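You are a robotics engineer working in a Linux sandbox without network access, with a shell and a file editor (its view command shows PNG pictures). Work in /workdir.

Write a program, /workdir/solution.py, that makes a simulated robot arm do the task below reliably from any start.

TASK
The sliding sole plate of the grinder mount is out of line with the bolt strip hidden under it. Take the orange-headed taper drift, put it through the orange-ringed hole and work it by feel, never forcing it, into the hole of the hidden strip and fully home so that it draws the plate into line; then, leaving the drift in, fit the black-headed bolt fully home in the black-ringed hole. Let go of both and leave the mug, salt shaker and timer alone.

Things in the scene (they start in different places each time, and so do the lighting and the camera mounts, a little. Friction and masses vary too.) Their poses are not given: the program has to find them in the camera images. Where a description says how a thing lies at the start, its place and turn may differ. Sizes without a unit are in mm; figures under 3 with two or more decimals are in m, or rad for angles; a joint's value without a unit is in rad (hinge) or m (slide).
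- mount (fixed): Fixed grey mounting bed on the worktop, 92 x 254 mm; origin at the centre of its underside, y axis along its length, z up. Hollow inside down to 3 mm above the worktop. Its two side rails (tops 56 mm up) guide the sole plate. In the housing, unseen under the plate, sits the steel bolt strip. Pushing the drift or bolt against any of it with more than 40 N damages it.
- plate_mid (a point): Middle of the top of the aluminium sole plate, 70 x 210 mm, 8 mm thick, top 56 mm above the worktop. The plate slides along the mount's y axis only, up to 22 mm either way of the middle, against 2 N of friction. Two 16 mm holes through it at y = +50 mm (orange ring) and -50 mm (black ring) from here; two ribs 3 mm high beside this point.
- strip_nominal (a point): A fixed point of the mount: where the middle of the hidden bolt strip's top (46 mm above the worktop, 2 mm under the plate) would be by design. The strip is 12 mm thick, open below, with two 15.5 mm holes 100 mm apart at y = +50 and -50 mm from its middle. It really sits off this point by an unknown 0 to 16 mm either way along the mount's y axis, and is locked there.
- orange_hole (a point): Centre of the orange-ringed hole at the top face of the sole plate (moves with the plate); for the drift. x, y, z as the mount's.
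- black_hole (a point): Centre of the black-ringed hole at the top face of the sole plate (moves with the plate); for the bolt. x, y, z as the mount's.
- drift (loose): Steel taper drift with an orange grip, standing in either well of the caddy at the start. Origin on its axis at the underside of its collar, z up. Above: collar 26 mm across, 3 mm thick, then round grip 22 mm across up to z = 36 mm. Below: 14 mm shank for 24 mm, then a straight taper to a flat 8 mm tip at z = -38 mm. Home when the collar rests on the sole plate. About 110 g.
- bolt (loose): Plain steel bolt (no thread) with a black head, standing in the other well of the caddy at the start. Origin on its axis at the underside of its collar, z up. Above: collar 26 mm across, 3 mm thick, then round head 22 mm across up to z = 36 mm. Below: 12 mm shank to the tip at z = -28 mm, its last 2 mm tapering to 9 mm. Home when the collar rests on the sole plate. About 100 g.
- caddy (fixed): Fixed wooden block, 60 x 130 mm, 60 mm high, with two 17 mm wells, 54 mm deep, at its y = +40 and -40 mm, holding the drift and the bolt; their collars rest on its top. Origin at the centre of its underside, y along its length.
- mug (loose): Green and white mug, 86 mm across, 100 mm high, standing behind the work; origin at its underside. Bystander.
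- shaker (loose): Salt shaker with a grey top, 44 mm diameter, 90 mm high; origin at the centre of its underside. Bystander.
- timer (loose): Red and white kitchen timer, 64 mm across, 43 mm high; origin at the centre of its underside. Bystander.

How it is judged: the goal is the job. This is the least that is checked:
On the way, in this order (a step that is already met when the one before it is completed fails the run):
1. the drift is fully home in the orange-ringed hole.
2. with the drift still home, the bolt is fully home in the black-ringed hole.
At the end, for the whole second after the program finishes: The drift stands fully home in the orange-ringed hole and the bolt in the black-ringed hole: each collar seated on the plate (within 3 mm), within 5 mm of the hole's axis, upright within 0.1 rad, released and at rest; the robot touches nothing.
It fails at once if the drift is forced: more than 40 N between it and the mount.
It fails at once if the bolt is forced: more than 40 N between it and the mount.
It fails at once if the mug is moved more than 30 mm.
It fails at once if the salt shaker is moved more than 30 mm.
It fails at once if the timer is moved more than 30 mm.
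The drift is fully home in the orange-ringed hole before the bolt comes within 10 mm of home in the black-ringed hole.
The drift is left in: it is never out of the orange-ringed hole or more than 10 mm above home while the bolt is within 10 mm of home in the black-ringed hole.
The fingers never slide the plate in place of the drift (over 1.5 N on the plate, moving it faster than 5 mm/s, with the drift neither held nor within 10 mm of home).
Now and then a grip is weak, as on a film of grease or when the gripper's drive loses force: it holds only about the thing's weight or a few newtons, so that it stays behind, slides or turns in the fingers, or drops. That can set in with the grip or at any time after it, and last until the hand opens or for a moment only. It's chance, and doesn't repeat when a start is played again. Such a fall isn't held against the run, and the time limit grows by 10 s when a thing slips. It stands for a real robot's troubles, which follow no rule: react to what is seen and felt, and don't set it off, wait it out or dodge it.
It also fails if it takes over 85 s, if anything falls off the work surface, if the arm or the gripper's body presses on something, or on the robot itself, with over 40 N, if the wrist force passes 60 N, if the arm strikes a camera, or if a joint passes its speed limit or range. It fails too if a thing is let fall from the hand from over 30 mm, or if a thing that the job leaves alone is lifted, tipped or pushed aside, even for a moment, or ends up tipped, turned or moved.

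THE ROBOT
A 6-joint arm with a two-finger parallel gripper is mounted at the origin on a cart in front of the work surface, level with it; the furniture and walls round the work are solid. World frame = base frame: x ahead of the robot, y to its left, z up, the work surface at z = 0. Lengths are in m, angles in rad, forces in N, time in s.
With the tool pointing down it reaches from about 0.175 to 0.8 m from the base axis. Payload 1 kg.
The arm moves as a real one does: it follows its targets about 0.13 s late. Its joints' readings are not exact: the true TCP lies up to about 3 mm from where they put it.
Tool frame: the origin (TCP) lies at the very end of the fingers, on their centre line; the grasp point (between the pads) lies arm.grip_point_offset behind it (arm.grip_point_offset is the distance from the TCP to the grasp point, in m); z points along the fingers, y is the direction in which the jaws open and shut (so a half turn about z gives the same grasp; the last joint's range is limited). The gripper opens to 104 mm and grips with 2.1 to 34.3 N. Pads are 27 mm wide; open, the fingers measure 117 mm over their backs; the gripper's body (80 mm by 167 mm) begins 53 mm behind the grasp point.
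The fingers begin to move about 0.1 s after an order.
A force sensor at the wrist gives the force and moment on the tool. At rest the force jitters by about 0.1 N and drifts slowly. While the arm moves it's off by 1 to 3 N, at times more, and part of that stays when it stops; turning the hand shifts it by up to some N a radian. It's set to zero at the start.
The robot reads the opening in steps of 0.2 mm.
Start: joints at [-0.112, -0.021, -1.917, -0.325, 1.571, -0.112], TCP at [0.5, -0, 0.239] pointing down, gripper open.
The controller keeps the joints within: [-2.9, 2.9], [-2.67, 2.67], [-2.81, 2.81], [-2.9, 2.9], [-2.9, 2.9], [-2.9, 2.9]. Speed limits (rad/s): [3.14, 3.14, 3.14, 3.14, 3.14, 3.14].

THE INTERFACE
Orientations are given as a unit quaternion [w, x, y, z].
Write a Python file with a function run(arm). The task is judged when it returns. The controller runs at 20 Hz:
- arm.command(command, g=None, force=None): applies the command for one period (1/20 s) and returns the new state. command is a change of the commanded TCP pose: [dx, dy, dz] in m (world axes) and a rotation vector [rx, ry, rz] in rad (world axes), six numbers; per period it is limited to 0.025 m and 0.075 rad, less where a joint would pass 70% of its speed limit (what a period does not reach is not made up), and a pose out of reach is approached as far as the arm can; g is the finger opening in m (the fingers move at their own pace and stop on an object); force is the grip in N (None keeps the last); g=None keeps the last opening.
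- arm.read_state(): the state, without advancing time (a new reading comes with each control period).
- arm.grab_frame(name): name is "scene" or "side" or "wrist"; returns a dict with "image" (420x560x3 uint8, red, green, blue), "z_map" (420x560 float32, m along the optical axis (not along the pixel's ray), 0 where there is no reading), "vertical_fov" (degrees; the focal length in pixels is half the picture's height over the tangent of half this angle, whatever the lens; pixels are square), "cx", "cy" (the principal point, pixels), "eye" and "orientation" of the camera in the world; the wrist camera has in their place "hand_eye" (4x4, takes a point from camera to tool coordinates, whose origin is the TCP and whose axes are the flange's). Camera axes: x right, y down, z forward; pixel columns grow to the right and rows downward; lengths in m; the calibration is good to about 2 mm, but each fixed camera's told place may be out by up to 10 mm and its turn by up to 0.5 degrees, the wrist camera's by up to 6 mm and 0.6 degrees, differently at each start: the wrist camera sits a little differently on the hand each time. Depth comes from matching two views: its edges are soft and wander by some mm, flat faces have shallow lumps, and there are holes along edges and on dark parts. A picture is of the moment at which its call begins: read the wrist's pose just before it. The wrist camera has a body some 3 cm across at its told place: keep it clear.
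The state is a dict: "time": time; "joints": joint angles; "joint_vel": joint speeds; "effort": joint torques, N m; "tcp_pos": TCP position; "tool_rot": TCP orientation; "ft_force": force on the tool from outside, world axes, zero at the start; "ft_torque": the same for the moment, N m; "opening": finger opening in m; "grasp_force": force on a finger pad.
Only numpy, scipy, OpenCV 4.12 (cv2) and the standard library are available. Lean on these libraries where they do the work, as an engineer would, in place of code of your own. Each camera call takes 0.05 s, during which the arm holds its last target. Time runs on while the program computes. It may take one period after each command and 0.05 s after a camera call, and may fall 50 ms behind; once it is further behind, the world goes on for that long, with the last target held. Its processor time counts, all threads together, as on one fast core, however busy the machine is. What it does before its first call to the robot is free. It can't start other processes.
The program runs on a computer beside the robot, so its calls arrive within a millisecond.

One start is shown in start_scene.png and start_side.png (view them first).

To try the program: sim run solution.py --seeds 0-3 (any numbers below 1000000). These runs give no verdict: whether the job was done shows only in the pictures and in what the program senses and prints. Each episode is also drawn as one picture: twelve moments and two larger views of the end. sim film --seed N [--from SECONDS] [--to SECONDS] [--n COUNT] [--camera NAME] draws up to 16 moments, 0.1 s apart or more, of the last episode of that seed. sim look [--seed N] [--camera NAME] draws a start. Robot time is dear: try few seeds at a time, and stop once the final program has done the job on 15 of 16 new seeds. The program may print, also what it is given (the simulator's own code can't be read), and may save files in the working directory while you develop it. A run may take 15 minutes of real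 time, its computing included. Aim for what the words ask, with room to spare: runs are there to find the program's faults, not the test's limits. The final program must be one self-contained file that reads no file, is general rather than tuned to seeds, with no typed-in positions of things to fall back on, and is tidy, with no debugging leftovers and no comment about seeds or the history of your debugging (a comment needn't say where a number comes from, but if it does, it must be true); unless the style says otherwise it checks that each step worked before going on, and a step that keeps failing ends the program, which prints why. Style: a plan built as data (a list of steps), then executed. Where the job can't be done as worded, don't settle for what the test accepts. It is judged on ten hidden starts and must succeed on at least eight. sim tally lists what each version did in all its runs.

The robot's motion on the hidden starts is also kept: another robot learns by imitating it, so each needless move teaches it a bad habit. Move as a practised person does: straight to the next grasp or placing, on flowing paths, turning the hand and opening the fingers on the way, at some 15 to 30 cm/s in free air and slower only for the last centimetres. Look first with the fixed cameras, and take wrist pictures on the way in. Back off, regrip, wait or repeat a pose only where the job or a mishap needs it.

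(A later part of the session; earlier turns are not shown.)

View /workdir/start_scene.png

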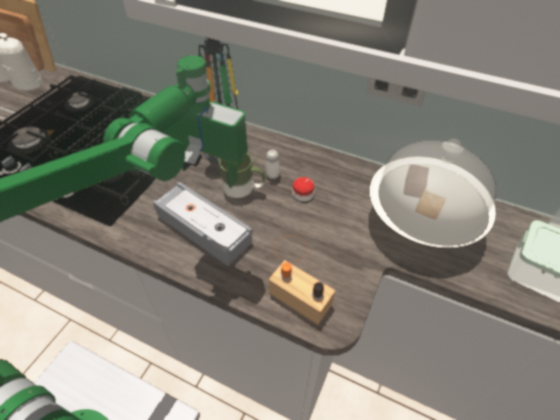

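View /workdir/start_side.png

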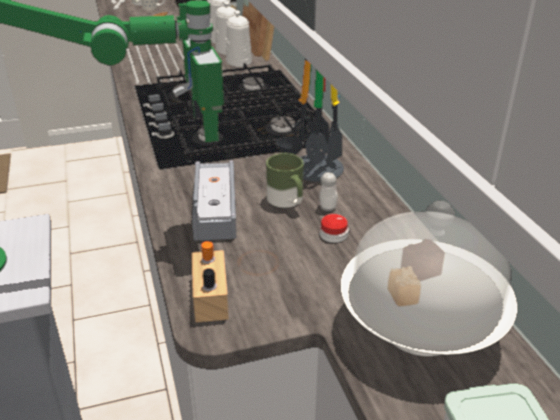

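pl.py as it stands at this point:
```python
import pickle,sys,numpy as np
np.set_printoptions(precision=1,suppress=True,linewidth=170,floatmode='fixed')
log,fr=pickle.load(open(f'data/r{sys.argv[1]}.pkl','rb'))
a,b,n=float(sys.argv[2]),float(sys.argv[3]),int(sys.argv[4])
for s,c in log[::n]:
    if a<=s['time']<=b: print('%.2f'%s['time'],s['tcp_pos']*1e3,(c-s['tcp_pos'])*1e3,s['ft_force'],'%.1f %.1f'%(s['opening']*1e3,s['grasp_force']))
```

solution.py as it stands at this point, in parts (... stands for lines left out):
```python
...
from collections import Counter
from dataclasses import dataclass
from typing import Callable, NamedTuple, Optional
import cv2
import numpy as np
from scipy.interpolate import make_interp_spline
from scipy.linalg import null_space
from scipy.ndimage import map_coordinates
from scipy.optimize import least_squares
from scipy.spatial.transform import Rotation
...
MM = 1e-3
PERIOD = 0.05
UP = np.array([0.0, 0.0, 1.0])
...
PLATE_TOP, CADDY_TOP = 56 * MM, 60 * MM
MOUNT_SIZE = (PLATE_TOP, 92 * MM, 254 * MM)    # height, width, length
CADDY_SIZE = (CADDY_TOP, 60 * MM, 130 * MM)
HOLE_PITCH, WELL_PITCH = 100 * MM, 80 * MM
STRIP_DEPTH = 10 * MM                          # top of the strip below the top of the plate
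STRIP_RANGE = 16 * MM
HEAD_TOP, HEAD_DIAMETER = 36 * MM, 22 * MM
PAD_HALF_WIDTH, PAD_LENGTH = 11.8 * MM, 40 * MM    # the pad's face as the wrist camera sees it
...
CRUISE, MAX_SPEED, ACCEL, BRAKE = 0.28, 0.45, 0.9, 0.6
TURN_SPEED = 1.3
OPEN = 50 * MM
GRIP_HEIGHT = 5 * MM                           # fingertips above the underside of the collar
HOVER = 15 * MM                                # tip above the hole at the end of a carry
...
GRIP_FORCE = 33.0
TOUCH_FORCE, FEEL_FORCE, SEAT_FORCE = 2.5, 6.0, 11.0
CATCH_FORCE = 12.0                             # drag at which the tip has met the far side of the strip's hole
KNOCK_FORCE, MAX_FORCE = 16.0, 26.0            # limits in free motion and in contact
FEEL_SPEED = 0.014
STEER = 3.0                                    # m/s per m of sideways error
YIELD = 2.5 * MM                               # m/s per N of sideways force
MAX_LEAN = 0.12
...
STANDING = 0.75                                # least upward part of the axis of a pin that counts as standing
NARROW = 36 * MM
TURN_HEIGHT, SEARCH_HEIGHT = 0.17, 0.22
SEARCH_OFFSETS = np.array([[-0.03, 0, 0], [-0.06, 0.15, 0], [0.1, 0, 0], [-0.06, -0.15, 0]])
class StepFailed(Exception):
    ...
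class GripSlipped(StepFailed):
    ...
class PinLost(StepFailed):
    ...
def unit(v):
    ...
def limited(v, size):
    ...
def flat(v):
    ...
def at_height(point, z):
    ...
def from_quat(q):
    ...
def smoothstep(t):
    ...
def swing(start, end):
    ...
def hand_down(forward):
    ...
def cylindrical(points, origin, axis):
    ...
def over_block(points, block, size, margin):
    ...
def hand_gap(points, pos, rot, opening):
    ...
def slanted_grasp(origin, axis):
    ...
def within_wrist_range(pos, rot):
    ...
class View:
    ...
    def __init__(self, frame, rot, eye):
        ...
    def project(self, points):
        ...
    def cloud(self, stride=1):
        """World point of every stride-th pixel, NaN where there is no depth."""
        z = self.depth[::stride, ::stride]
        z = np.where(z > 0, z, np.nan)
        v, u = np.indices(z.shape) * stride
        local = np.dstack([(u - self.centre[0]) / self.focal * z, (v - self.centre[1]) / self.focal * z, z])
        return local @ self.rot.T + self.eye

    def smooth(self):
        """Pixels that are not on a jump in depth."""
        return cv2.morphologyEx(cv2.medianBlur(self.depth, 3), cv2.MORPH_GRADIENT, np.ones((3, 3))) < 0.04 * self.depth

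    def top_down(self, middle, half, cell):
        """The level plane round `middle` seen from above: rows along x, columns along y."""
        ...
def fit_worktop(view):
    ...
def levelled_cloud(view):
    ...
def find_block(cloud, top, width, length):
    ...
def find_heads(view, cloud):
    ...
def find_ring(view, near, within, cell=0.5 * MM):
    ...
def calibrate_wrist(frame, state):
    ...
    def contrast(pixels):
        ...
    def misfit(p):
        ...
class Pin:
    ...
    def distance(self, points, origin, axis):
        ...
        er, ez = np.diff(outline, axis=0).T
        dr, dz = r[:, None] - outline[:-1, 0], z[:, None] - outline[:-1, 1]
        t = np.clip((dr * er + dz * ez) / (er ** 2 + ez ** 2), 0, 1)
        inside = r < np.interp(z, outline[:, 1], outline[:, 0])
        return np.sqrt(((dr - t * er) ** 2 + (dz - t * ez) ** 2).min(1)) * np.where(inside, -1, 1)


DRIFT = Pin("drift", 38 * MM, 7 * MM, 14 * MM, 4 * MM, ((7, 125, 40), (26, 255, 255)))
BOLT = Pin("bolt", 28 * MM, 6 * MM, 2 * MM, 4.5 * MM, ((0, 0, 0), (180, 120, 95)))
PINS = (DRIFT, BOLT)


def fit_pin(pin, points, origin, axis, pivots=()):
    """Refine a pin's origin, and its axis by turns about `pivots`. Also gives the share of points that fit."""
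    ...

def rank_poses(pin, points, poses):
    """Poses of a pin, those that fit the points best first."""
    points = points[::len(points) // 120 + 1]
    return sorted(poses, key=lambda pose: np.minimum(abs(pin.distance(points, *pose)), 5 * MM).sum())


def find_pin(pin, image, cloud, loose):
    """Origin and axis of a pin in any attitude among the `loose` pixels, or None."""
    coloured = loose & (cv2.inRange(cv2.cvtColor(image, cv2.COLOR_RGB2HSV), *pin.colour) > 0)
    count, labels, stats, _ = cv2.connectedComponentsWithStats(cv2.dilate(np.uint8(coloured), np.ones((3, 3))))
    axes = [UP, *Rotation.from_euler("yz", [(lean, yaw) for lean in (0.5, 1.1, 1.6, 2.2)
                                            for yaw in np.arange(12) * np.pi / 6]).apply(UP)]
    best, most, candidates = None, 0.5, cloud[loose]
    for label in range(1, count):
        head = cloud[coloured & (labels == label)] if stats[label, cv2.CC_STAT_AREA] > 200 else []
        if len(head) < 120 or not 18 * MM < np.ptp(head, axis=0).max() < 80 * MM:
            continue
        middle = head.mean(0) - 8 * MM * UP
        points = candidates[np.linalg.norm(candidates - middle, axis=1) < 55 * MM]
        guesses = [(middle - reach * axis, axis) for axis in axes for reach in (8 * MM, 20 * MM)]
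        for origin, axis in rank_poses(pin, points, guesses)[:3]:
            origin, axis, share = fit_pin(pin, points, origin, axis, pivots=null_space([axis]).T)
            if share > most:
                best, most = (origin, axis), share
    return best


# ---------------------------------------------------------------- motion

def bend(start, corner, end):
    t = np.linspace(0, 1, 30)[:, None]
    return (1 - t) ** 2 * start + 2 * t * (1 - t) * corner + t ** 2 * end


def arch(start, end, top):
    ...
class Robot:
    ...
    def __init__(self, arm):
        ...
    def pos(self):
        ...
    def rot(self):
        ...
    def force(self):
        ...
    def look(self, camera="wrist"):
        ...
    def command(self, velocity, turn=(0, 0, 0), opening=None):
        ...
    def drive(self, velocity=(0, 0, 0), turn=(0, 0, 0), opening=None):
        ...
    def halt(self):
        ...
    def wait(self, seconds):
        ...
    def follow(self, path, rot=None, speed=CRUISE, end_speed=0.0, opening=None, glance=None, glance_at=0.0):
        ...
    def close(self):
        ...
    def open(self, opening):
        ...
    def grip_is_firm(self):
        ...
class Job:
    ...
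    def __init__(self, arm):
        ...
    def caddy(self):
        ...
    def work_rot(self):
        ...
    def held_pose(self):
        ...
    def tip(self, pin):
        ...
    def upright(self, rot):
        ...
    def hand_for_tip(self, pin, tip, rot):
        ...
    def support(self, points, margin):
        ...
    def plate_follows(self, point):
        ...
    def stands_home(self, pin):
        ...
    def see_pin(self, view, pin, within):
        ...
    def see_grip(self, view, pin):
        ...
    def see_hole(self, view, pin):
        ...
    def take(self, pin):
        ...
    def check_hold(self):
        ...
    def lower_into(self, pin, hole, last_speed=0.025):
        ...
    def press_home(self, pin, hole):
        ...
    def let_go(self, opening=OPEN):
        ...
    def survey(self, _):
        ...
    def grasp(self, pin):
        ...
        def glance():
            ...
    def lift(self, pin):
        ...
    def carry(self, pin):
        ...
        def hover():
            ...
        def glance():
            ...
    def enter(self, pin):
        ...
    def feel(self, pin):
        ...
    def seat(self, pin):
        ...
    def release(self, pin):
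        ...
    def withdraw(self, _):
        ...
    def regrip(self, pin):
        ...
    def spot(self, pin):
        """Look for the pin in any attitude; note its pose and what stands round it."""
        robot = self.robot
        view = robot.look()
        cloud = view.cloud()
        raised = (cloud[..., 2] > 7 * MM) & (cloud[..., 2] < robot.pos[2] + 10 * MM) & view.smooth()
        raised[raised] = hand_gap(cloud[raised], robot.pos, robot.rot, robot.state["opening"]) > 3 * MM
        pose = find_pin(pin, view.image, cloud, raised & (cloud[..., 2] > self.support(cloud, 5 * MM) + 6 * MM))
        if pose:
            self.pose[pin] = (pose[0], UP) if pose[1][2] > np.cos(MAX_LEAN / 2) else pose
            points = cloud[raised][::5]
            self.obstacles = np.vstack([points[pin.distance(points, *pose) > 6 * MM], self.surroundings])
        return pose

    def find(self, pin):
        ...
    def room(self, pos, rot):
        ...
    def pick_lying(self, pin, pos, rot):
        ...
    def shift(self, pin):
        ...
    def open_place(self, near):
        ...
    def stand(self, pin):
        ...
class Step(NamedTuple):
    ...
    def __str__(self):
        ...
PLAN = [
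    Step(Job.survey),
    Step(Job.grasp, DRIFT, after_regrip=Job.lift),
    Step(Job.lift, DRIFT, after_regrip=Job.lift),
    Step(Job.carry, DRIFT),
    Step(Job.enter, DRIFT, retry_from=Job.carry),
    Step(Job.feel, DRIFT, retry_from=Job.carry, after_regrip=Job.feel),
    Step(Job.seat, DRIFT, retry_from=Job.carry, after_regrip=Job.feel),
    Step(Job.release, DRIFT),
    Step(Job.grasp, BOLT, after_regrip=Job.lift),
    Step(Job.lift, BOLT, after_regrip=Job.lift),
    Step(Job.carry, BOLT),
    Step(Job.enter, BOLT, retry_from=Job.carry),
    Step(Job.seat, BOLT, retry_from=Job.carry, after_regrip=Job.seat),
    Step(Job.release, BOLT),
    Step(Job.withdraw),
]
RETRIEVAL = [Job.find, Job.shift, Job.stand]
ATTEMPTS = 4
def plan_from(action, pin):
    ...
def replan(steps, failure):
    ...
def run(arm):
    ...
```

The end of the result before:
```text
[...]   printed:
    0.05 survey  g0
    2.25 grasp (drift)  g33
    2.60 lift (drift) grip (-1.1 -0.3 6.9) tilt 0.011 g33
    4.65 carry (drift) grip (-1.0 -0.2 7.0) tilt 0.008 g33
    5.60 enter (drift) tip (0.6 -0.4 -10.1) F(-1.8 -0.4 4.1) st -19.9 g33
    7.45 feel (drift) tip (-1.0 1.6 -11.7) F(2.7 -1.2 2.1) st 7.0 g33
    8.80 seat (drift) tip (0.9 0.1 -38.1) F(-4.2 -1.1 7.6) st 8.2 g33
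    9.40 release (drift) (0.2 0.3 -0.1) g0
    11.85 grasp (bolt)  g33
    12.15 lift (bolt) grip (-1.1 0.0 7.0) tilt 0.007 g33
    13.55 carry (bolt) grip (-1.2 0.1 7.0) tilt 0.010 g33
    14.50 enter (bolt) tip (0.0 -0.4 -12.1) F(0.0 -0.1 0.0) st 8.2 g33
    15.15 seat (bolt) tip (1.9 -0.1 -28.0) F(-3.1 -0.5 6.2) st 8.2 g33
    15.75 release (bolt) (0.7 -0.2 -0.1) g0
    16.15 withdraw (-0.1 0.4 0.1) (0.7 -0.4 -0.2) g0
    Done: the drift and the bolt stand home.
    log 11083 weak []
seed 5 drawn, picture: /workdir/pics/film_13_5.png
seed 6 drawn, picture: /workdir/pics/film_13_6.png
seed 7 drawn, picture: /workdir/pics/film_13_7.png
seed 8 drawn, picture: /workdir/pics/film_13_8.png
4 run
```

```bash
cd /workdir; python3 pl.py 42321 8.2 11 2; sim film --seed 5 --from 29 --to 60 --n 16 --camera side; ls -la data; ulimit -f
```

View /workdir/pics/film_13_5.png

```text
8.22 [495.3 126.2  89.3] [-1.9  4.0 -2.2] [ 2.9 -2.3  1.4] 21.3 33.0
8.32 [495.4 128.2  89.2] [-1.7  2.4 -2.6] [ 2.8 -2.4  2.2] 21.3 33.0
8.43 [495.4 129.2  88.8] [-1.4  2.1 -2.5] [ 2.2 -3.0  3.2] 21.3 33.0
8.53 [495.7 129.6  88.5] [-1.3  3.0 -2.4] [ 1.2 -4.8  4.7] 21.3 33.0
8.72 [496.1 129.8  88.2] [-1.4  1.5 -2.4] [ 0.3 -6.1  6.0] 21.3 33.1
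8.82 [496.1 129.8  88.0] [-1.3  0.3 -2.5] [ 0.3 -5.6  5.7] 21.3 33.1
8.93 [496.2 129.5  87.6] [-1.2 -0.6 -2.5] [ 0.4 -4.6  4.3] 21.3 33.0
9.03 [496.4 129.3  87.2] [-1.2 -1.2 -2.6] [ 0.6 -3.9  3.9] 21.3 33.0
9.12 [496.3 128.9  86.4] [-1.0 -1.6 -2.7] [ 0.9 -3.3  2.9] 21.3 33.0
9.22 [496.1 128.5  85.2] [-0.6 -1.8 -2.8] [ 1.1 -3.1  2.1] 21.3 33.0
9.32 [496.0 127.9  83.6] [-0.3 -1.8 -3.0] [ 1.4 -2.2  1.4] 21.3 33.0
9.43 [495.9 127.4  81.7] [-0.1 -1.6 -3.3] [ 1.2 -2.0  1.0] 21.3 33.0
9.53 [496.1 126.9  79.7] [-0.2 -1.4 -3.6] [ 0.8 -1.4  0.8] 21.3 33.0
9.62 [496.5 126.6  77.8] [-0.6 -1.2 -3.9] [ 0.7 -1.0  1.8] 21.3 33.0
9.72 [497.0 126.3  76.2] [-1.1 -1.0 -3.8] [-0.7 -0.7  3.9] 21.3 33.0
9.82 [496.9 126.1  74.5] [-0.9 -0.8 -3.1] [ 0.4 -0.4  2.2] 21.3 33.0
9.93 [496.8 126.0  73.1] [-0.9 -0.7 -3.4] [0.1 0.4 2.0] 21.3 33.0
10.03 [496.7 126.0  71.4] [-0.8 -0.7 -3.6] [0.6 0.2 1.9] 21.3 33.0
10.12 [496.7 126.0  69.6] [-0.8 -0.6 -3.3] [0.6 0.2 2.3] 21.3 33.0
10.22 [496.7 126.0  68.1] [-0.8 -0.6 -3.0] [ 0.5 -0.1  2.2] 21.3 33.0
10.32 [496.7 126.0  66.8] [-0.8 -0.6 -2.8] [0.4 0.0 1.8] 21.3 33.0
10.43 [496.7 126.0  65.8] [-0.8 -0.7 -2.7] [ 0.4 -0.0  1.8] 21.3 33.0
10.53 [496.7 126.0  64.8] [-0.8 -0.7 -2.5] [0.7 0.2 1.9] 21.3 33.0
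10.62 [496.7 126.0  64.0] [-0.8 -0.7 -2.3] [0.6 0.1 2.0] 21.3 33.0
10.72 [496.7 126.0  63.3] [-0.8 -0.6 -2.3] [0.4 0.0 1.9] 21.3 33.0
10.82 [496.7 126.0  62.7] [-0.8 -0.6 -2.3] [0.5 0.1 1.9] 21.3 33.0
10.93 [496.8 125.9  62.3] [-1.0 -0.6 -2.5] [-3.4  0.0  6.6] 21.3 33.0
picture: /workdir/pics/part_1_5.png
total 265476
drwxr-xr-x 2 agent agent     4096 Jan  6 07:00 .
drwxr-xr-x 4 agent agent     4096 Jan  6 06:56 ..
-rw-r--r-- 1 agent agent 19917428 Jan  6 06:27 probe.pkl
-rw-r--r-- 1 agent agent 26530106 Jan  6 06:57 r11083.pkl
-rw-r--r-- 1 agent agent 18278101 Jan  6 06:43 r28561.pkl
-rw-r--r-- 1 agent agent 67108864 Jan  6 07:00 r32465.pkl
-rw-r--r-- 1 agent agent 15018657 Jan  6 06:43 r34622.pkl
-rw-r--r-- 1 agent agent 28202212 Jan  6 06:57 r42321.pkl
-rw-r--r-- 1 agent agent 67108864 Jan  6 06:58 r8652.pkl
-rw-r--r-- 1 agent agent  4940880 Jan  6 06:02 s0.pkl
-rw-r--r-- 1 agent agent  4940880 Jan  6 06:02 s1.pkl
-rw-r--r-- 1 agent agent  4940880 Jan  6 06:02 s2.pkl
-rw-r--r-- 1 agent agent  4940880 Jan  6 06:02 s3.pkl
-rw-r--r-- 1 agent agent  4940880 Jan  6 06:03 s4.pkl
-rw-r--r-- 1 agent agent  4940880 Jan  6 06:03 s5.pkl
unlimited
```

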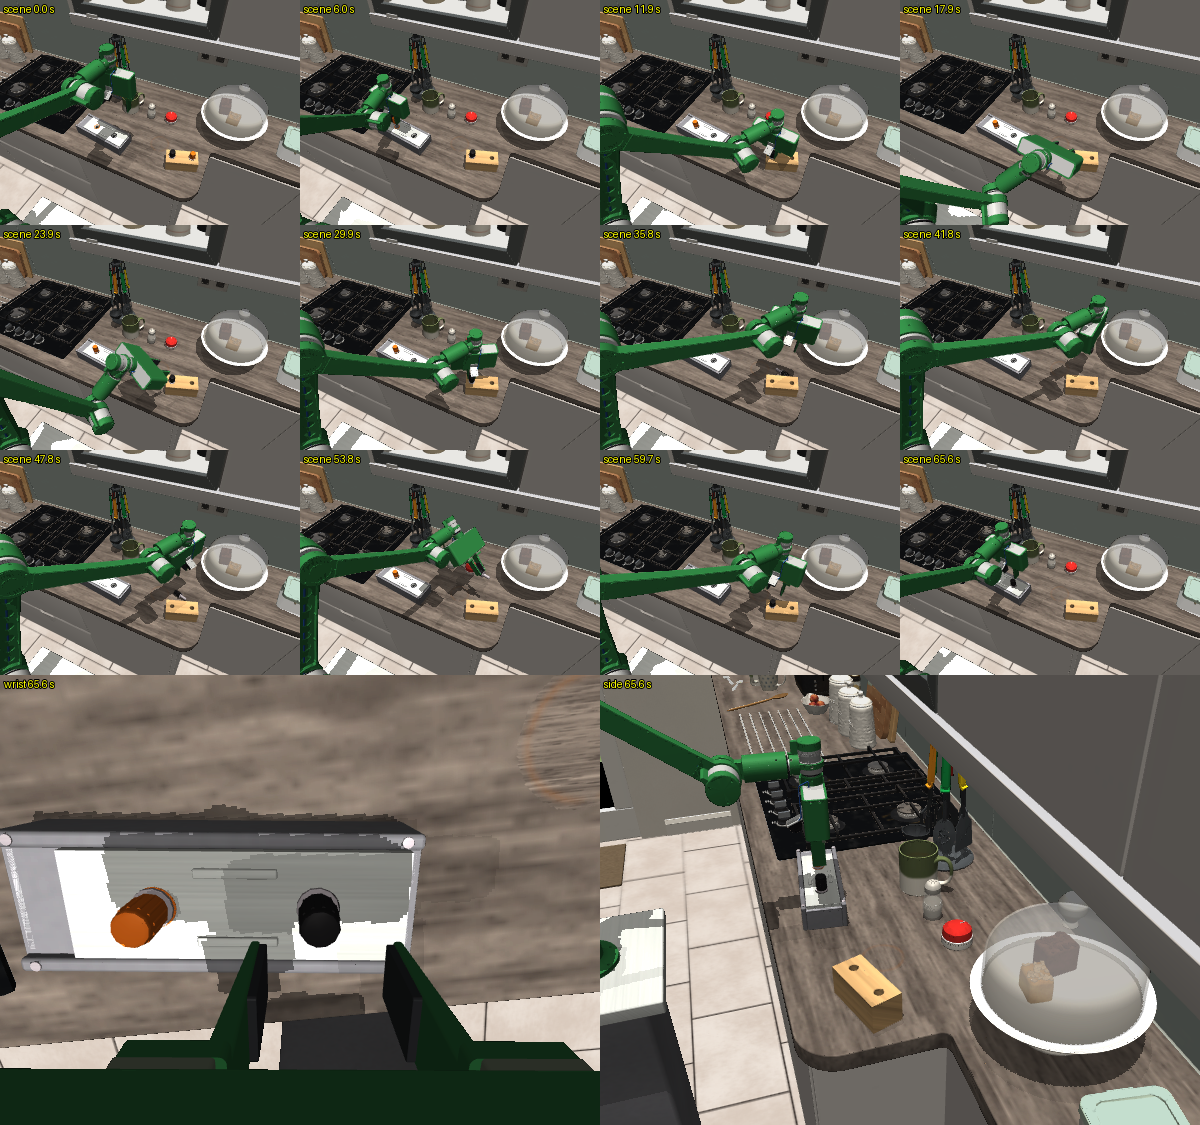

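```bash
cd /workdir; cat > sal.py <<'E'
import pickle
for k in(32465,8652):
    u=pickle._Unpickler(open(f'data/r{k}.pkl','rb'))
    try:u.load()
    except Exception as e:pass
    M=list(u.memo.values());log=[m for m in M if isinstance(m,list) and len(m)>200][0]
    fr=[m for m in M if isinstance(m,tuple) and len(m)==3 and isinstance(m[0],str) and m[0] in('wrist','scene')]
    print(len(log),len(fr));pickle.dump((log,fr),open(f'data/x{k}.pkl','wb'))
E
python3 sal.py; cp data/x32465.pkl data/r1.pkl; python3 pl.py 1 11.6 12.5 1; python3 pl.py 1 6 8.6 4
cat > e.py <<'E'
from solution import *
import solution as S,pickle,time,sys
np.set_printoptions(precision=2,suppress=True,linewidth=150)
class A:
    def __init__(s,fr):s.fr=fr;s.i=0
    def read_state(s):return s.fr[s.i][1]
    def grab_frame(s,n):s.i+=1;return s.fr[s.i-1][2]
T=[]
fp=S.find_pin
def spy(pin,*a):
    im=a[0].image if hasattr(a[0],'image') else a[0]
    im=im[...,::-1].copy();im[a[2]]=im[a[2]]//2+np.uint8([120,0,120]);T.append(im);return fp(pin,*a)
S.find_pin=spy
if __name__=='__main__':
  for k,pin,t0 in((32465,BOLT,12.3),(8652,DRIFT,2.7)):
    log,fr=pickle.load(open(f'data/x{k}.pkl','rb'));a=A(fr);j=Job(a);j.survey(None)
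    for i in range(len(fr)):
        if t0<fr[i][1]['time'] and (pin is BOLT or fr[i][1]['time']<26):
            a.i=i;t=time.process_time();p=j.spot(pin);print(i,round(fr[i][1]['time'],2),p and (p[0]*1e3,p[1]),round(time.process_time()-t,2))
  T=T[:24:2];cv2.imwrite('m.png',np.vstack([np.hstack(T[i:i+3]) for i in range(0,12,3)]))
E
OMP_NUM_THREADS=1 OPENBLAS_NUM_THREADS=1 python3 e.py
```

View /workdir/m.png

```text
1201 40
732 40
11.60 [ 486.4 -247.6   67.2] [-1.1  1.0 -2.2] [0.3 0.2 0.1] 32.3 0.0
11.65 [ 486.5 -247.3   67.1] [-1.2  0.7 -2.0] [ 0.8 -0.1  0.3] 21.3 33.1
11.70 [ 486.5 -247.3   67.1] [-1.1  0.7 -2.1] [ 0.6 -0.2  0.3] 21.3 33.0
11.75 [ 486.5 -247.3   67.1] [-1.2  0.7 -2.1] [ 0.1 -0.4  0.2] 21.3 33.0
11.80 [ 486.5 -247.3   67.1] [-1.1  0.7  0.2] [-0.1 -0.2  0.6] 21.3 33.0
11.85 [ 486.3 -247.3   67.1] [-1.0  0.7  4.7] [ 1.1 -0.9  0.3] 21.5 18.5
11.90 [ 485.0 -246.6   67.4] [ 0.3 -0.0 11.1] [ 0.2 -0.4 -2.0] 21.7 9.8
11.95 [ 484.3 -245.9   70.3] [ 1.1 -0.8 17.2] [ 0.2 -0.1 -1.8] 21.7 9.1
12.00 [ 484.0 -245.7   76.0] [ 1.3 -1.0 20.2] [ 0.5 -0.2 -1.7] 21.7 9.0
12.05 [ 484.5 -245.8   83.6] [ 0.8 -0.8 13.4] [ 0.4  0.4 -0.7] 21.7 9.0
12.15 [ 485.7 -246.2   94.1] [-0.3 -0.4  5.9] [ 0.5 -0.2 -0.1] 20.9 9.0
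12.20 [ 485.4 -246.1   96.4] [-0.1 -0.5  3.6] [ 0.2 -0.0  1.3] 16.6 1.3
12.25 [ 486.2 -246.1   98.9] [-0.7 -0.5 -1.1] [ 0.7 -0.1  0.5] 5.9 0.0
12.30 [ 486.8 -245.8   99.7] [-1.3 -0.8 -1.9] [ 0.2 -0.1  0.2] 2.0 0.0
12.35 [ 486.8 -245.6   99.6] [-1.3 -1.0 -1.8] [ 0.1 -0.0 -0.3] 0.6 0.0
12.40 [ 486.9 -245.3   99.6] [-1.4 -1.3 -1.8] [ 0.4 -0.1 -0.1] 0.4 0.0
12.45 [ 487.0 -245.2   99.6] [-1.5 -1.4 -1.9] [ 0.5 -0.2 -0.1] 6.7 0.0
12.50 [ 487.0 -245.1   99.6] [-1.5 -1.5 -1.8] [ 0.4 -0.0 -0.4] 18.3 0.0
6.00 [494.5 124.7  90.1] [-1.1  0.4 -3.1] [ 0.6 -0.0 -0.7] 21.3 33.0
6.25 [494.6 125.2  87.2] [-1.2 -0.1 -4.6] [ 0.4  0.2 -0.7] 21.3 33.0
6.45 [495.1 125.8  82.4] [-1.7 -0.6 -5.7] [-0.6  1.4  2.5] 21.3 33.0
6.65 [495.3 126.4  79.0] [-2.2 -0.6 -3.8] [-0.3  2.1  4.4] 21.3 33.0
6.90 [495.0 126.7  77.6] [-2.1 -0.2 -3.2] [0.4 2.6 4.7] 21.3 33.0
7.10 [494.8 127.1  76.5] [-1.9  0.5 -2.9] [1.4 2.5 4.5] 21.3 33.0
7.35 [494.4 127.4  75.0] [-1.4  1.0 -2.6] [2.5 2.2 3.3] 21.3 33.0
7.55 [494.3 127.7  73.1] [-1.1  1.3 -2.6] [2.6 1.5 2.9] 21.3 33.0
7.75 [494.3 127.8  70.7] [-0.8  1.4 -2.6] [2.7 0.7 2.3] 21.3 33.0
7.95 [494.4 127.8  68.1] [-0.6  1.4 -2.3] [2.4 0.6 1.8] 21.3 33.0
8.15 [494.6 127.8  65.8] [-0.4  1.6 -1.9] [1.9 0.4 1.4] 21.3 33.0
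8.35 [494.7 127.9  64.0] [-0.4  1.6 -1.6] [1.5 0.2 1.0] 21.3 33.0
8.55 [494.8 127.9  62.7] [-0.5  1.5 -1.7] [ 1.0 -0.7  0.8] 21.3 33.0
13 13.05 (array([ 483.36, -243.77,   95.15]), array([ 0.03, -0.1 , -0.99])) 0.13
14 13.8 (array([ 489.27, -240.09,   84.92]), array([-0.56, -0.83,  0.06])) 0.08
15 13.95 (array([ 490.6 , -242.08,   84.88]), array([-0.82, -0.57,  0.05])) 0.07
16 14.1 (array([ 492.29, -249.04,   85.57]), array([-0.91,  0.42, -0.01])) 0.07
17 14.25 (array([ 489.92, -251.12,   85.1 ]), array([-0.58,  0.82,  0.02])) 0.08
18 14.4 (array([ 492.58, -248.2 ,   85.48]), array([-0.96,  0.29,  0.  ])) 0.08
19 14.55 (array([ 493.  , -246.84,   85.45]), array([-0.99,  0.11, -0.01])) 0.07
20 15.6 (array([ 477.2 , -241.67,   85.56]), array([ 0.85, -0.53,  0.01])) 0.18
21 16.24 (array([ 484.83, -246.5 ,   59.96]), array([0.01, 0.01, 1.  ])) 0.13
22 16.39 (array([ 474.66, -247.35,   85.81]), array([ 1.  , -0.02,  0.  ])) 0.14
23 16.64 (array([ 475.43, -247.32,   85.99]), array([ 0.99,  0.12, -0.02])) 0.14
24 16.92 (array([ 481.13, -219.19,   82.93]), array([ 0.11, -0.99,  0.1 ])) 0.15
25 17.13 (array([ 484.34, -246.47,   60.23]), array([0.03, 0.05, 1.  ])) 0.14
26 17.34 (array([ 475.39, -246.86,   85.57]), array([1.  , 0.01, 0.02])) 0.15
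27 17.54 (array([ 488.02, -245.53,   90.24]), array([-0.74, -0.27, -0.62])) 0.17
28 17.8 (array([ 485.17, -250.1 ,   94.42]), array([-0.05,  0.25, -0.97])) 0.16
29 18.04 (array([ 485.42, -245.66,   95.7 ]), array([-0.04, -0.03, -1.  ])) 0.17
30 18.28 (array([ 475.08, -247.44,   85.98]), array([ 0.98,  0.18, -0.02])) 0.22
31 18.53 (array([ 484.93, -244.94,   95.63]), array([-0.02, -0.06, -1.  ])) 0.36
32 18.88 (array([ 484.9 , -245.77,   95.61]), array([-0.02, -0.01, -1.  ])) 0.34
33 20.31 (array([ 491.83, -245.23,   84.92]), array([-1.  ,  0.03,  0.07])) 0.13
34 20.86 (array([ 486.68, -249.35,   88.98]), array([-0.53,  0.72, -0.44])) 0.11
35 21.56 (array([ 492.63, -245.  ,   85.44]), array([-1.  ,  0.09,  0.03])) 0.09
36 21.71 (array([ 487.25, -252.58,   85.23]), array([-0.43,  0.9 ,  0.03])) 0.09
37 21.86 (array([ 489.38, -240.97,   85.22]), array([-0.59, -0.81,  0.03])) 0.11
38 22.01 (array([ 481.02, -243.06,   89.31]), array([ 0.53, -0.67, -0.52])) 0.1
39 22.16 (array([ 491.49, -248.72,   85.4 ]), array([-0.88,  0.47, -0.  ])) 0.09
4 3.5 None 0.13
5 4.2 None 0.14
6 4.35 None 0.11
7 4.5 None 0.11
8 5.6 None 0.12
9 6.15 None 0.14
10 7.2 None 0.13
11 7.35 None 0.13
12 7.5 None 0.13
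13 7.65 None 0.14
14 7.8 None 0.15
15 7.95 None 0.12
16 10.25 None 0.14
17 10.89 None 0.12
18 13.27 None 0.13
19 13.42 None 0.13
20 14.67 None 0.15
21 15.22 None 0.12
22 16.47 None 0.11
23 16.62 None 0.14
24 16.77 None 0.12
25 16.92 None 0.12
26 17.07 None 0.14
27 18.27 None 0.11
28 18.82 None 0.14
29 19.97 None 0.1
30 20.12 None 0.1
31 20.27 None 0.14
32 20.42 None 0.14
33 20.57 None 0.09
34 20.72 None 0.1
35 20.87 None 0.11
36 21.02 None 0.15
37 21.17 None 0.17
38 21.32 None 0.12
39 21.47 None 0.1
```

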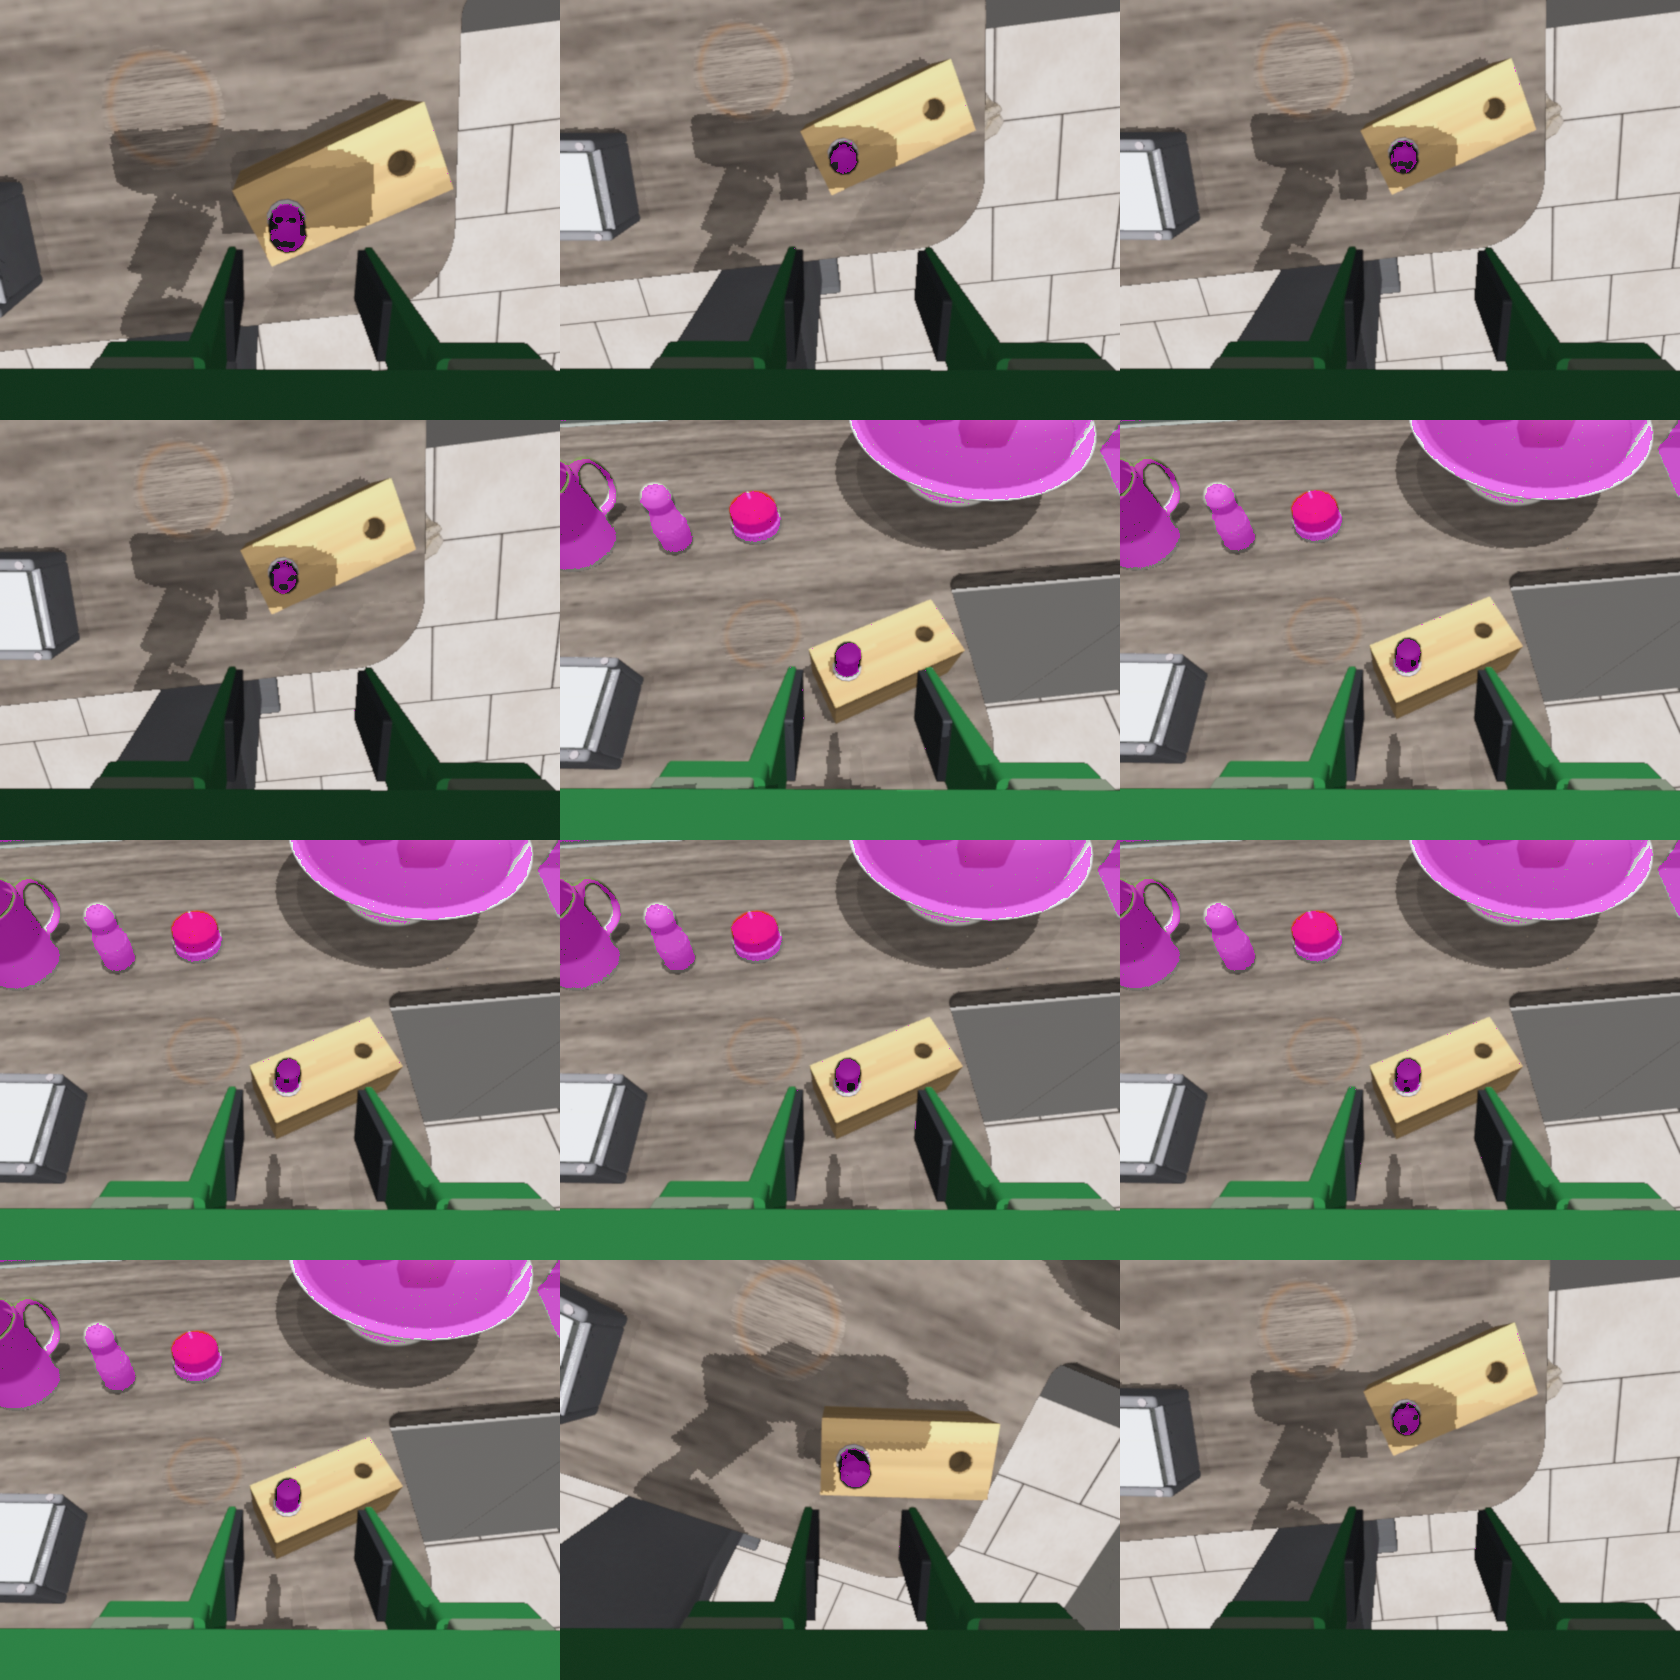

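```bash
cd /workdir; python3 - <<'E'
import pickle,numpy as np
np.set_printoptions(precision=2,suppress=True,linewidth=150)
for k in(32465,8652):
    log,fr=pickle.load(open(f'data/x{k}.pkl','rb'))
    for s,c in log:
        if abs(s['joint_vel']).max()>1.9: print(k,round(s['time'],2),s['joints'],s['joint_vel'])
    J=np.array([s['joints'] for s,_ in log]);print(J.min(0),J.max(0))
s=open('solution.py').read()
def rep(a,b):
    global s
    assert s.count(a)==1,a
    s=s.replace(a,b)
a=s.index("def find_pin(");b=s.index("# ---------------------------------------------------------------- motion")
s=s[:a]+'''def find_pin(pin, view, cloud, loose):
    """Origin and axis of a pin in any attitude among the `loose` pixels, or None."""
    def seen_through(origin, axis):
        return view.sees_past(origin + np.linspace(4 * MM - pin.length, HEAD_TOP - 4 * MM, 16)[:, None] * axis).mean()

    coloured = loose & (cv2.inRange(cv2.cvtColor(view.image, cv2.COLOR_RGB2HSV), *pin.colour) > 0)
    count, labels, stats, _ = cv2.connectedComponentsWithStats(cv2.dilate(np.uint8(coloured), np.ones((3, 3))))
    axes = [UP, *Rotation.from_euler("yz", [(lean, yaw) for lean in (0.4, 1.0, 1.6, 2.2)
                                            for yaw in np.arange(16) * np.pi / 8]).apply(UP)]
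    best, most, candidates = None, 0.45, cloud[loose]
    for label in range(1, count):
        head = cloud[coloured & (labels == label)] if stats[label, cv2.CC_STAT_AREA] > 200 else []
        if len(head) < 120 or not 18 * MM < np.ptp(head, axis=0).max() < 80 * MM:
            continue
        middle = head.mean(0) + 8 * MM * unit(head.mean(0) - view.eye)
        points = candidates[np.linalg.norm(candidates - middle, axis=1) < 55 * MM]
        guesses = [(middle - reach * axis, axis) for axis in axes for reach in (10 * MM, 21 * MM)]
        for origin, axis in rank_poses(pin, points, [pose for pose in guesses if seen_through(*pose) < 0.35])[:4]:
            origin, axis, share = fit_pin(pin, points, origin, axis, pivots=null_space([axis]).T)
            score = share - 2 * seen_through(origin, axis)
            if score > most:
                best, most = (origin, axis), score
    return best


'''+s[b:]
rep("find_pin(pin, view.image,","find_pin(pin, view,")
rep('''    def smooth(self)''','''    def sees_past(self, points):
        """Whether the depth reading lies well beyond each point, so that nothing solid can be there."""
        reading = map_coordinates(self.depth, self.project(points).T[::-1], order=0)
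        return reading > (points - self.eye) @ self.rot[:, 2] + 5 * MM

    def smooth(self)''')
rep("(7, 125, 40)","(7, 150, 40)")
open('solution.py','w').write(s)
E
OMP_NUM_THREADS=1 OPENBLAS_NUM_THREADS=1 python3 e.py
```

```text
32465 15.1 [-0.66 -0.01 -2.17 -0.86  1.73 -0.53] [-0.29  0.01 -0.93 -1.96  0.7  -0.12]
32465 15.15 [-0.68 -0.   -2.21 -0.96  1.76 -0.54] [-0.3   0.11 -0.89 -2.08  0.75 -0.09]
32465 15.2 [-0.7   0.01 -2.26 -1.06  1.8  -0.54] [-0.31  0.26 -0.84 -2.13  0.76 -0.06]
32465 15.25 [-0.71  0.02 -2.3  -1.17  1.84 -0.54] [-0.31  0.4  -0.76 -2.16  0.76 -0.02]
32465 15.3 [-0.73  0.05 -2.33 -1.28  1.88 -0.54] [-0.3   0.53 -0.66 -2.14  0.74 -0.  ]
32465 15.35 [-0.74  0.07 -2.36 -1.38  1.91 -0.54] [-0.29  0.63 -0.55 -2.06  0.69  0.05]
32465 15.4 [-0.76  0.11 -2.39 -1.48  1.95 -0.54] [-0.27  0.68 -0.44 -1.91  0.62  0.08]
32465 22.91 [-0.61 -0.01 -2.19 -0.92  1.63 -0.33] [-0.03  0.03 -0.89 -2.04  0.11  0.61]
32465 22.96 [-0.61 -0.01 -2.24 -1.02  1.63 -0.3 ] [-0.01  0.16 -0.83 -2.11  0.09  0.65]
32465 23.01 [-0.61  0.01 -2.28 -1.13  1.64 -0.27] [ 0.01  0.29 -0.77 -2.15  0.05  0.68]
32465 23.06 [-0.61  0.02 -2.31 -1.24  1.64 -0.23] [ 0.03  0.41 -0.69 -2.18  0.01  0.62]
32465 23.11 [-0.61  0.05 -2.35 -1.35  1.64 -0.2 ] [ 0.04  0.53 -0.6  -2.18 -0.01  0.65]
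32465 23.16 [-0.61  0.08 -2.37 -1.46  1.64 -0.17] [ 0.06  0.63 -0.51 -2.13 -0.07  0.6 ]
32465 23.21 [-0.61  0.11 -2.4  -1.56  1.63 -0.14] [ 0.07  0.69 -0.42 -2.02 -0.11  0.58]
32465 24.66 [-0.61 -0.12 -2.52 -1.46  1.64 -0.14] [-0.09 -0.68  0.36  1.94  0.11 -0.58]
32465 24.71 [-0.62 -0.15 -2.5  -1.36  1.64 -0.17] [-0.07 -0.62  0.46  2.06  0.07 -0.63]
32465 24.76 [-0.62 -0.18 -2.48 -1.25  1.64 -0.2 ] [-0.05 -0.52  0.55  2.12  0.03 -0.66]
32465 24.81 [-0.62 -0.2  -2.45 -1.15  1.64 -0.24] [-0.04 -0.39  0.63  2.12 -0.   -0.67]
32465 24.86 [-0.62 -0.22 -2.41 -1.04  1.64 -0.27] [-0.01 -0.26  0.7   2.08 -0.06 -0.66]
32465 24.91 [-0.63 -0.23 -2.38 -0.94  1.64 -0.3 ] [-0.   -0.13  0.74  2.   -0.09 -0.64]
[-0.87 -0.23 -2.56 -1.95  0.73 -2.08] [ 0.15  0.81 -1.07  0.55  2.29  1.8 ]
8652 5.05 [-0.67 -0.15 -2.29 -0.84  1.65 -0.41] [-0.13 -0.04 -0.93 -1.97  0.28  0.38]
8652 5.1 [-0.68 -0.15 -2.34 -0.94  1.67 -0.39] [-0.12  0.06 -0.91 -2.1   0.29  0.43]
8652 5.15 [-0.68 -0.15 -2.38 -1.04  1.68 -0.37] [-0.1   0.2  -0.84 -2.14  0.28  0.46]
8652 5.2 [-0.69 -0.13 -2.42 -1.15  1.7  -0.35] [-0.09  0.35 -0.76 -2.17  0.24  0.43]
8652 5.25 [-0.69 -0.11 -2.46 -1.26  1.71 -0.32] [-0.08  0.49 -0.68 -2.18  0.22  0.45]
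8652 5.3 [-0.69 -0.08 -2.49 -1.37  1.72 -0.3 ] [-0.06  0.62 -0.59 -2.19  0.18  0.44]
8652 5.35 [-0.7  -0.05 -2.52 -1.48  1.73 -0.28] [-0.05  0.74 -0.51 -2.19  0.15  0.43]
8652 5.4 [-0.7  -0.01 -2.54 -1.59  1.73 -0.26] [-0.03  0.83 -0.43 -2.12  0.11  0.42]
8652 5.45 [-0.7   0.03 -2.56 -1.69  1.74 -0.24] [-0.02  0.85 -0.34 -1.94  0.08  0.38]
8652 6.55 [-0.74 -0.29 -2.66 -1.43  1.76 -0.28] [ 0.01 -0.77  0.39  1.99 -0.13 -0.44]
8652 6.6 [-0.74 -0.33 -2.64 -1.33  1.76 -0.31] [ 0.04 -0.68  0.49  2.09 -0.17 -0.47]
8652 6.65 [-0.74 -0.36 -2.61 -1.22  1.75 -0.33] [ 0.07 -0.56  0.58  2.15 -0.22 -0.48]
8652 6.7 [-0.74 -0.38 -2.58 -1.11  1.73 -0.36] [ 0.09 -0.41  0.68  2.16 -0.27 -0.48]
8652 6.75 [-0.73 -0.4  -2.54 -1.    1.72 -0.38] [ 0.12 -0.25  0.75  2.12 -0.31 -0.47]
8652 6.8 [-0.72 -0.41 -2.5  -0.9   1.7  -0.4 ] [ 0.14 -0.09  0.8   2.03 -0.34 -0.45]
8652 6.85 [-0.72 -0.41 -2.46 -0.8   1.69 -0.42] [ 0.12  0.02  0.82  1.93 -0.36 -0.42]
8652 17.72 [-0.76 -0.21 -2.36 -0.89  1.65 -0.42] [ 0.1   0.09 -0.83 -2.04  0.2   0.8 ]
8652 17.77 [-0.75 -0.2  -2.4  -0.99  1.66 -0.38] [ 0.14  0.24 -0.78 -2.11  0.13  0.86]
8652 17.82 [-0.75 -0.18 -2.44 -1.1   1.67 -0.34] [ 0.17  0.38 -0.71 -2.16  0.07  0.76]
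8652 17.87 [-0.74 -0.16 -2.47 -1.21  1.67 -0.3 ] [ 0.2   0.53 -0.63 -2.18  0.    0.83]
8652 17.92 [-0.73 -0.13 -2.5  -1.31  1.67 -0.26] [ 0.24  0.66 -0.54 -2.18 -0.06  0.81]
8652 17.97 [-0.71 -0.09 -2.53 -1.42  1.66 -0.22] [ 0.23  0.77 -0.45 -2.13 -0.11  0.78]
8652 18.02 [-0.7  -0.05 -2.55 -1.53  1.66 -0.18] [ 0.27  0.83 -0.34 -2.   -0.17  0.72]
8652 19.32 [-0.66 -0.33 -2.61 -1.27  1.64 -0.17] [-0.08 -0.56  0.47  1.93  0.07 -0.62]
8652 19.37 [-0.67 -0.36 -2.58 -1.17  1.64 -0.2 ] [-0.07 -0.46  0.57  2.02  0.04 -0.66]
8652 19.42 [-0.67 -0.38 -2.55 -1.07  1.64 -0.23] [-0.04 -0.33  0.65  2.03 -0.01 -0.68]
8652 19.47 [-0.67 -0.39 -2.52 -0.97  1.64 -0.27] [-0.02 -0.19  0.72  2.   -0.06 -0.68]
8652 19.52 [-0.67 -0.4  -2.48 -0.87  1.64 -0.3 ] [ 0.   -0.06  0.76  1.92 -0.09 -0.66]
[-1.06 -0.6  -2.69 -1.96  1.55 -1.68] [ 0.16  0.36 -1.89 -0.15  2.28  1.39]
13 13.05 (array([ 484.19, -246.07,   59.76]), array([-0.03, -0.  ,  1.  ])) 0.13
14 13.8 (array([ 483.23, -246.52,   59.7 ]), array([-0.02, -0.  ,  1.  ])) 0.12
15 13.95 (array([ 483.55, -245.91,   59.74]), array([-0.02,  0.01,  1.  ])) 0.12
16 14.1 (array([ 483.58, -245.79,   59.75]), array([-0.04, -0.01,  1.  ])) 0.12
17 14.25 (array([ 483.69, -245.25,   59.67]), array([-0.04, -0.02,  1.  ])) 0.11
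18 14.4 (array([ 483.66, -245.88,   59.75]), array([-0.04, -0.01,  1.  ])) 0.11
19 14.55 (array([ 483.24, -245.9 ,   59.61]), array([-0.02, -0.01,  1.  ])) 0.11
20 15.6 None 0.32
21 16.24 (array([ 484.83, -246.5 ,   59.96]), array([0.01, 0.01, 1.  ])) 0.22
22 16.39 (array([ 484.53, -246.93,   60.03]), array([0.01, 0.06, 1.  ])) 0.19
23 16.64 (array([ 484.58, -245.83,   60.04]), array([0.02, 0.01, 1.  ])) 0.18
24 16.92 (array([ 484.34, -247.42,   60.15]), array([0.02, 0.07, 1.  ])) 0.16
25 17.13 (array([ 484.34, -246.47,   60.23]), array([0.03, 0.05, 1.  ])) 0.21
26 17.34 (array([ 484.53, -246.74,   60.07]), array([0.01, 0.04, 1.  ])) 0.19
27 17.54 (array([ 484.5 , -246.81,   59.95]), array([0.02, 0.04, 1.  ])) 0.22
28 17.8 (array([ 483.92, -245.98,   60.07]), array([0.03, 0.01, 1.  ])) 0.17
29 18.04 (array([ 484.09, -246.8 ,   59.97]), array([0.03, 0.03, 1.  ])) 0.16
30 18.28 (array([ 484.7 , -246.67,   60.09]), array([0.  , 0.06, 1.  ])) 0.16
31 18.53 (array([ 484.49, -246.56,   60.03]), array([0.01, 0.03, 1.  ])) 0.38
32 18.88 (array([ 484.32, -246.29,   59.98]), array([0.02, 0.03, 1.  ])) 0.27
33 20.31 (array([ 483.11, -245.96,   59.86]), array([-0.  ,  0.01,  1.  ])) 0.1
34 20.86 (array([ 483.19, -245.56,   59.91]), array([ 0.01, -0.06,  1.  ])) 0.12
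35 21.56 (array([ 483.42, -245.3 ,   59.8 ]), array([-0.02, -0.03,  1.  ])) 0.09
36 21.71 (array([ 483.59, -244.69,   59.78]), array([-0.02, -0.01,  1.  ])) 0.1
37 21.86 (array([ 484.17, -246.3 ,   59.78]), array([-0.05,  0.  ,  1.  ])) 0.09
38 22.01 (array([ 483.45, -246.22,   59.65]), array([-0.02, -0.01,  1.  ])) 0.1
39 22.16 (array([ 483.38, -246.75,   59.78]), array([-0.01, -0.  ,  1.  ])) 0.09
4 3.5 None 0.09
5 4.2 None 0.09
6 4.35 None 0.15
7 4.5 None 0.12
8 5.6 None 0.13
9 6.15 (array([ 437.51, -236.31,   60.45]), array([-0.03, -0.01,  1.  ])) 0.12
10 7.2 None 0.16
11 7.35 None 0.18
12 7.5 None 0.21
13 7.65 None 0.2
14 7.8 None 0.13
15 7.95 None 0.13
16 10.25 (array([ 437.81, -236.95,   60.11]), array([-0.08,  0.04,  1.  ])) 0.09
17 10.89 (array([ 437.73, -236.34,   60.16]), array([-0.06,  0.03,  1.  ])) 0.11
18 13.27 None 0.1
19 13.42 None 0.12
20 14.67 None 0.15
21 15.22 (array([ 436.58, -235.71,   59.89]), array([-0.  ,  0.03,  1.  ])) 0.12
22 16.47 None 0.12
23 16.62 None 0.13
24 16.77 None 0.14
25 16.92 None 0.09
26 17.07 None 0.11
27 18.27 None 0.14
28 18.82 (array([ 436.77, -236.21,   60.52]), array([-0.  , -0.02,  1.  ])) 0.13
29 19.97 None 0.13
30 20.12 None 0.14
31 20.27 None 0.14
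32 20.42 None 0.15
33 20.57 None 0.13
34 20.72 None 0.11
35 20.87 None 0.12
36 21.02 None 0.12
37 21.17 None 0.13
38 21.32 None 0.12
39 21.47 None 0.11
```

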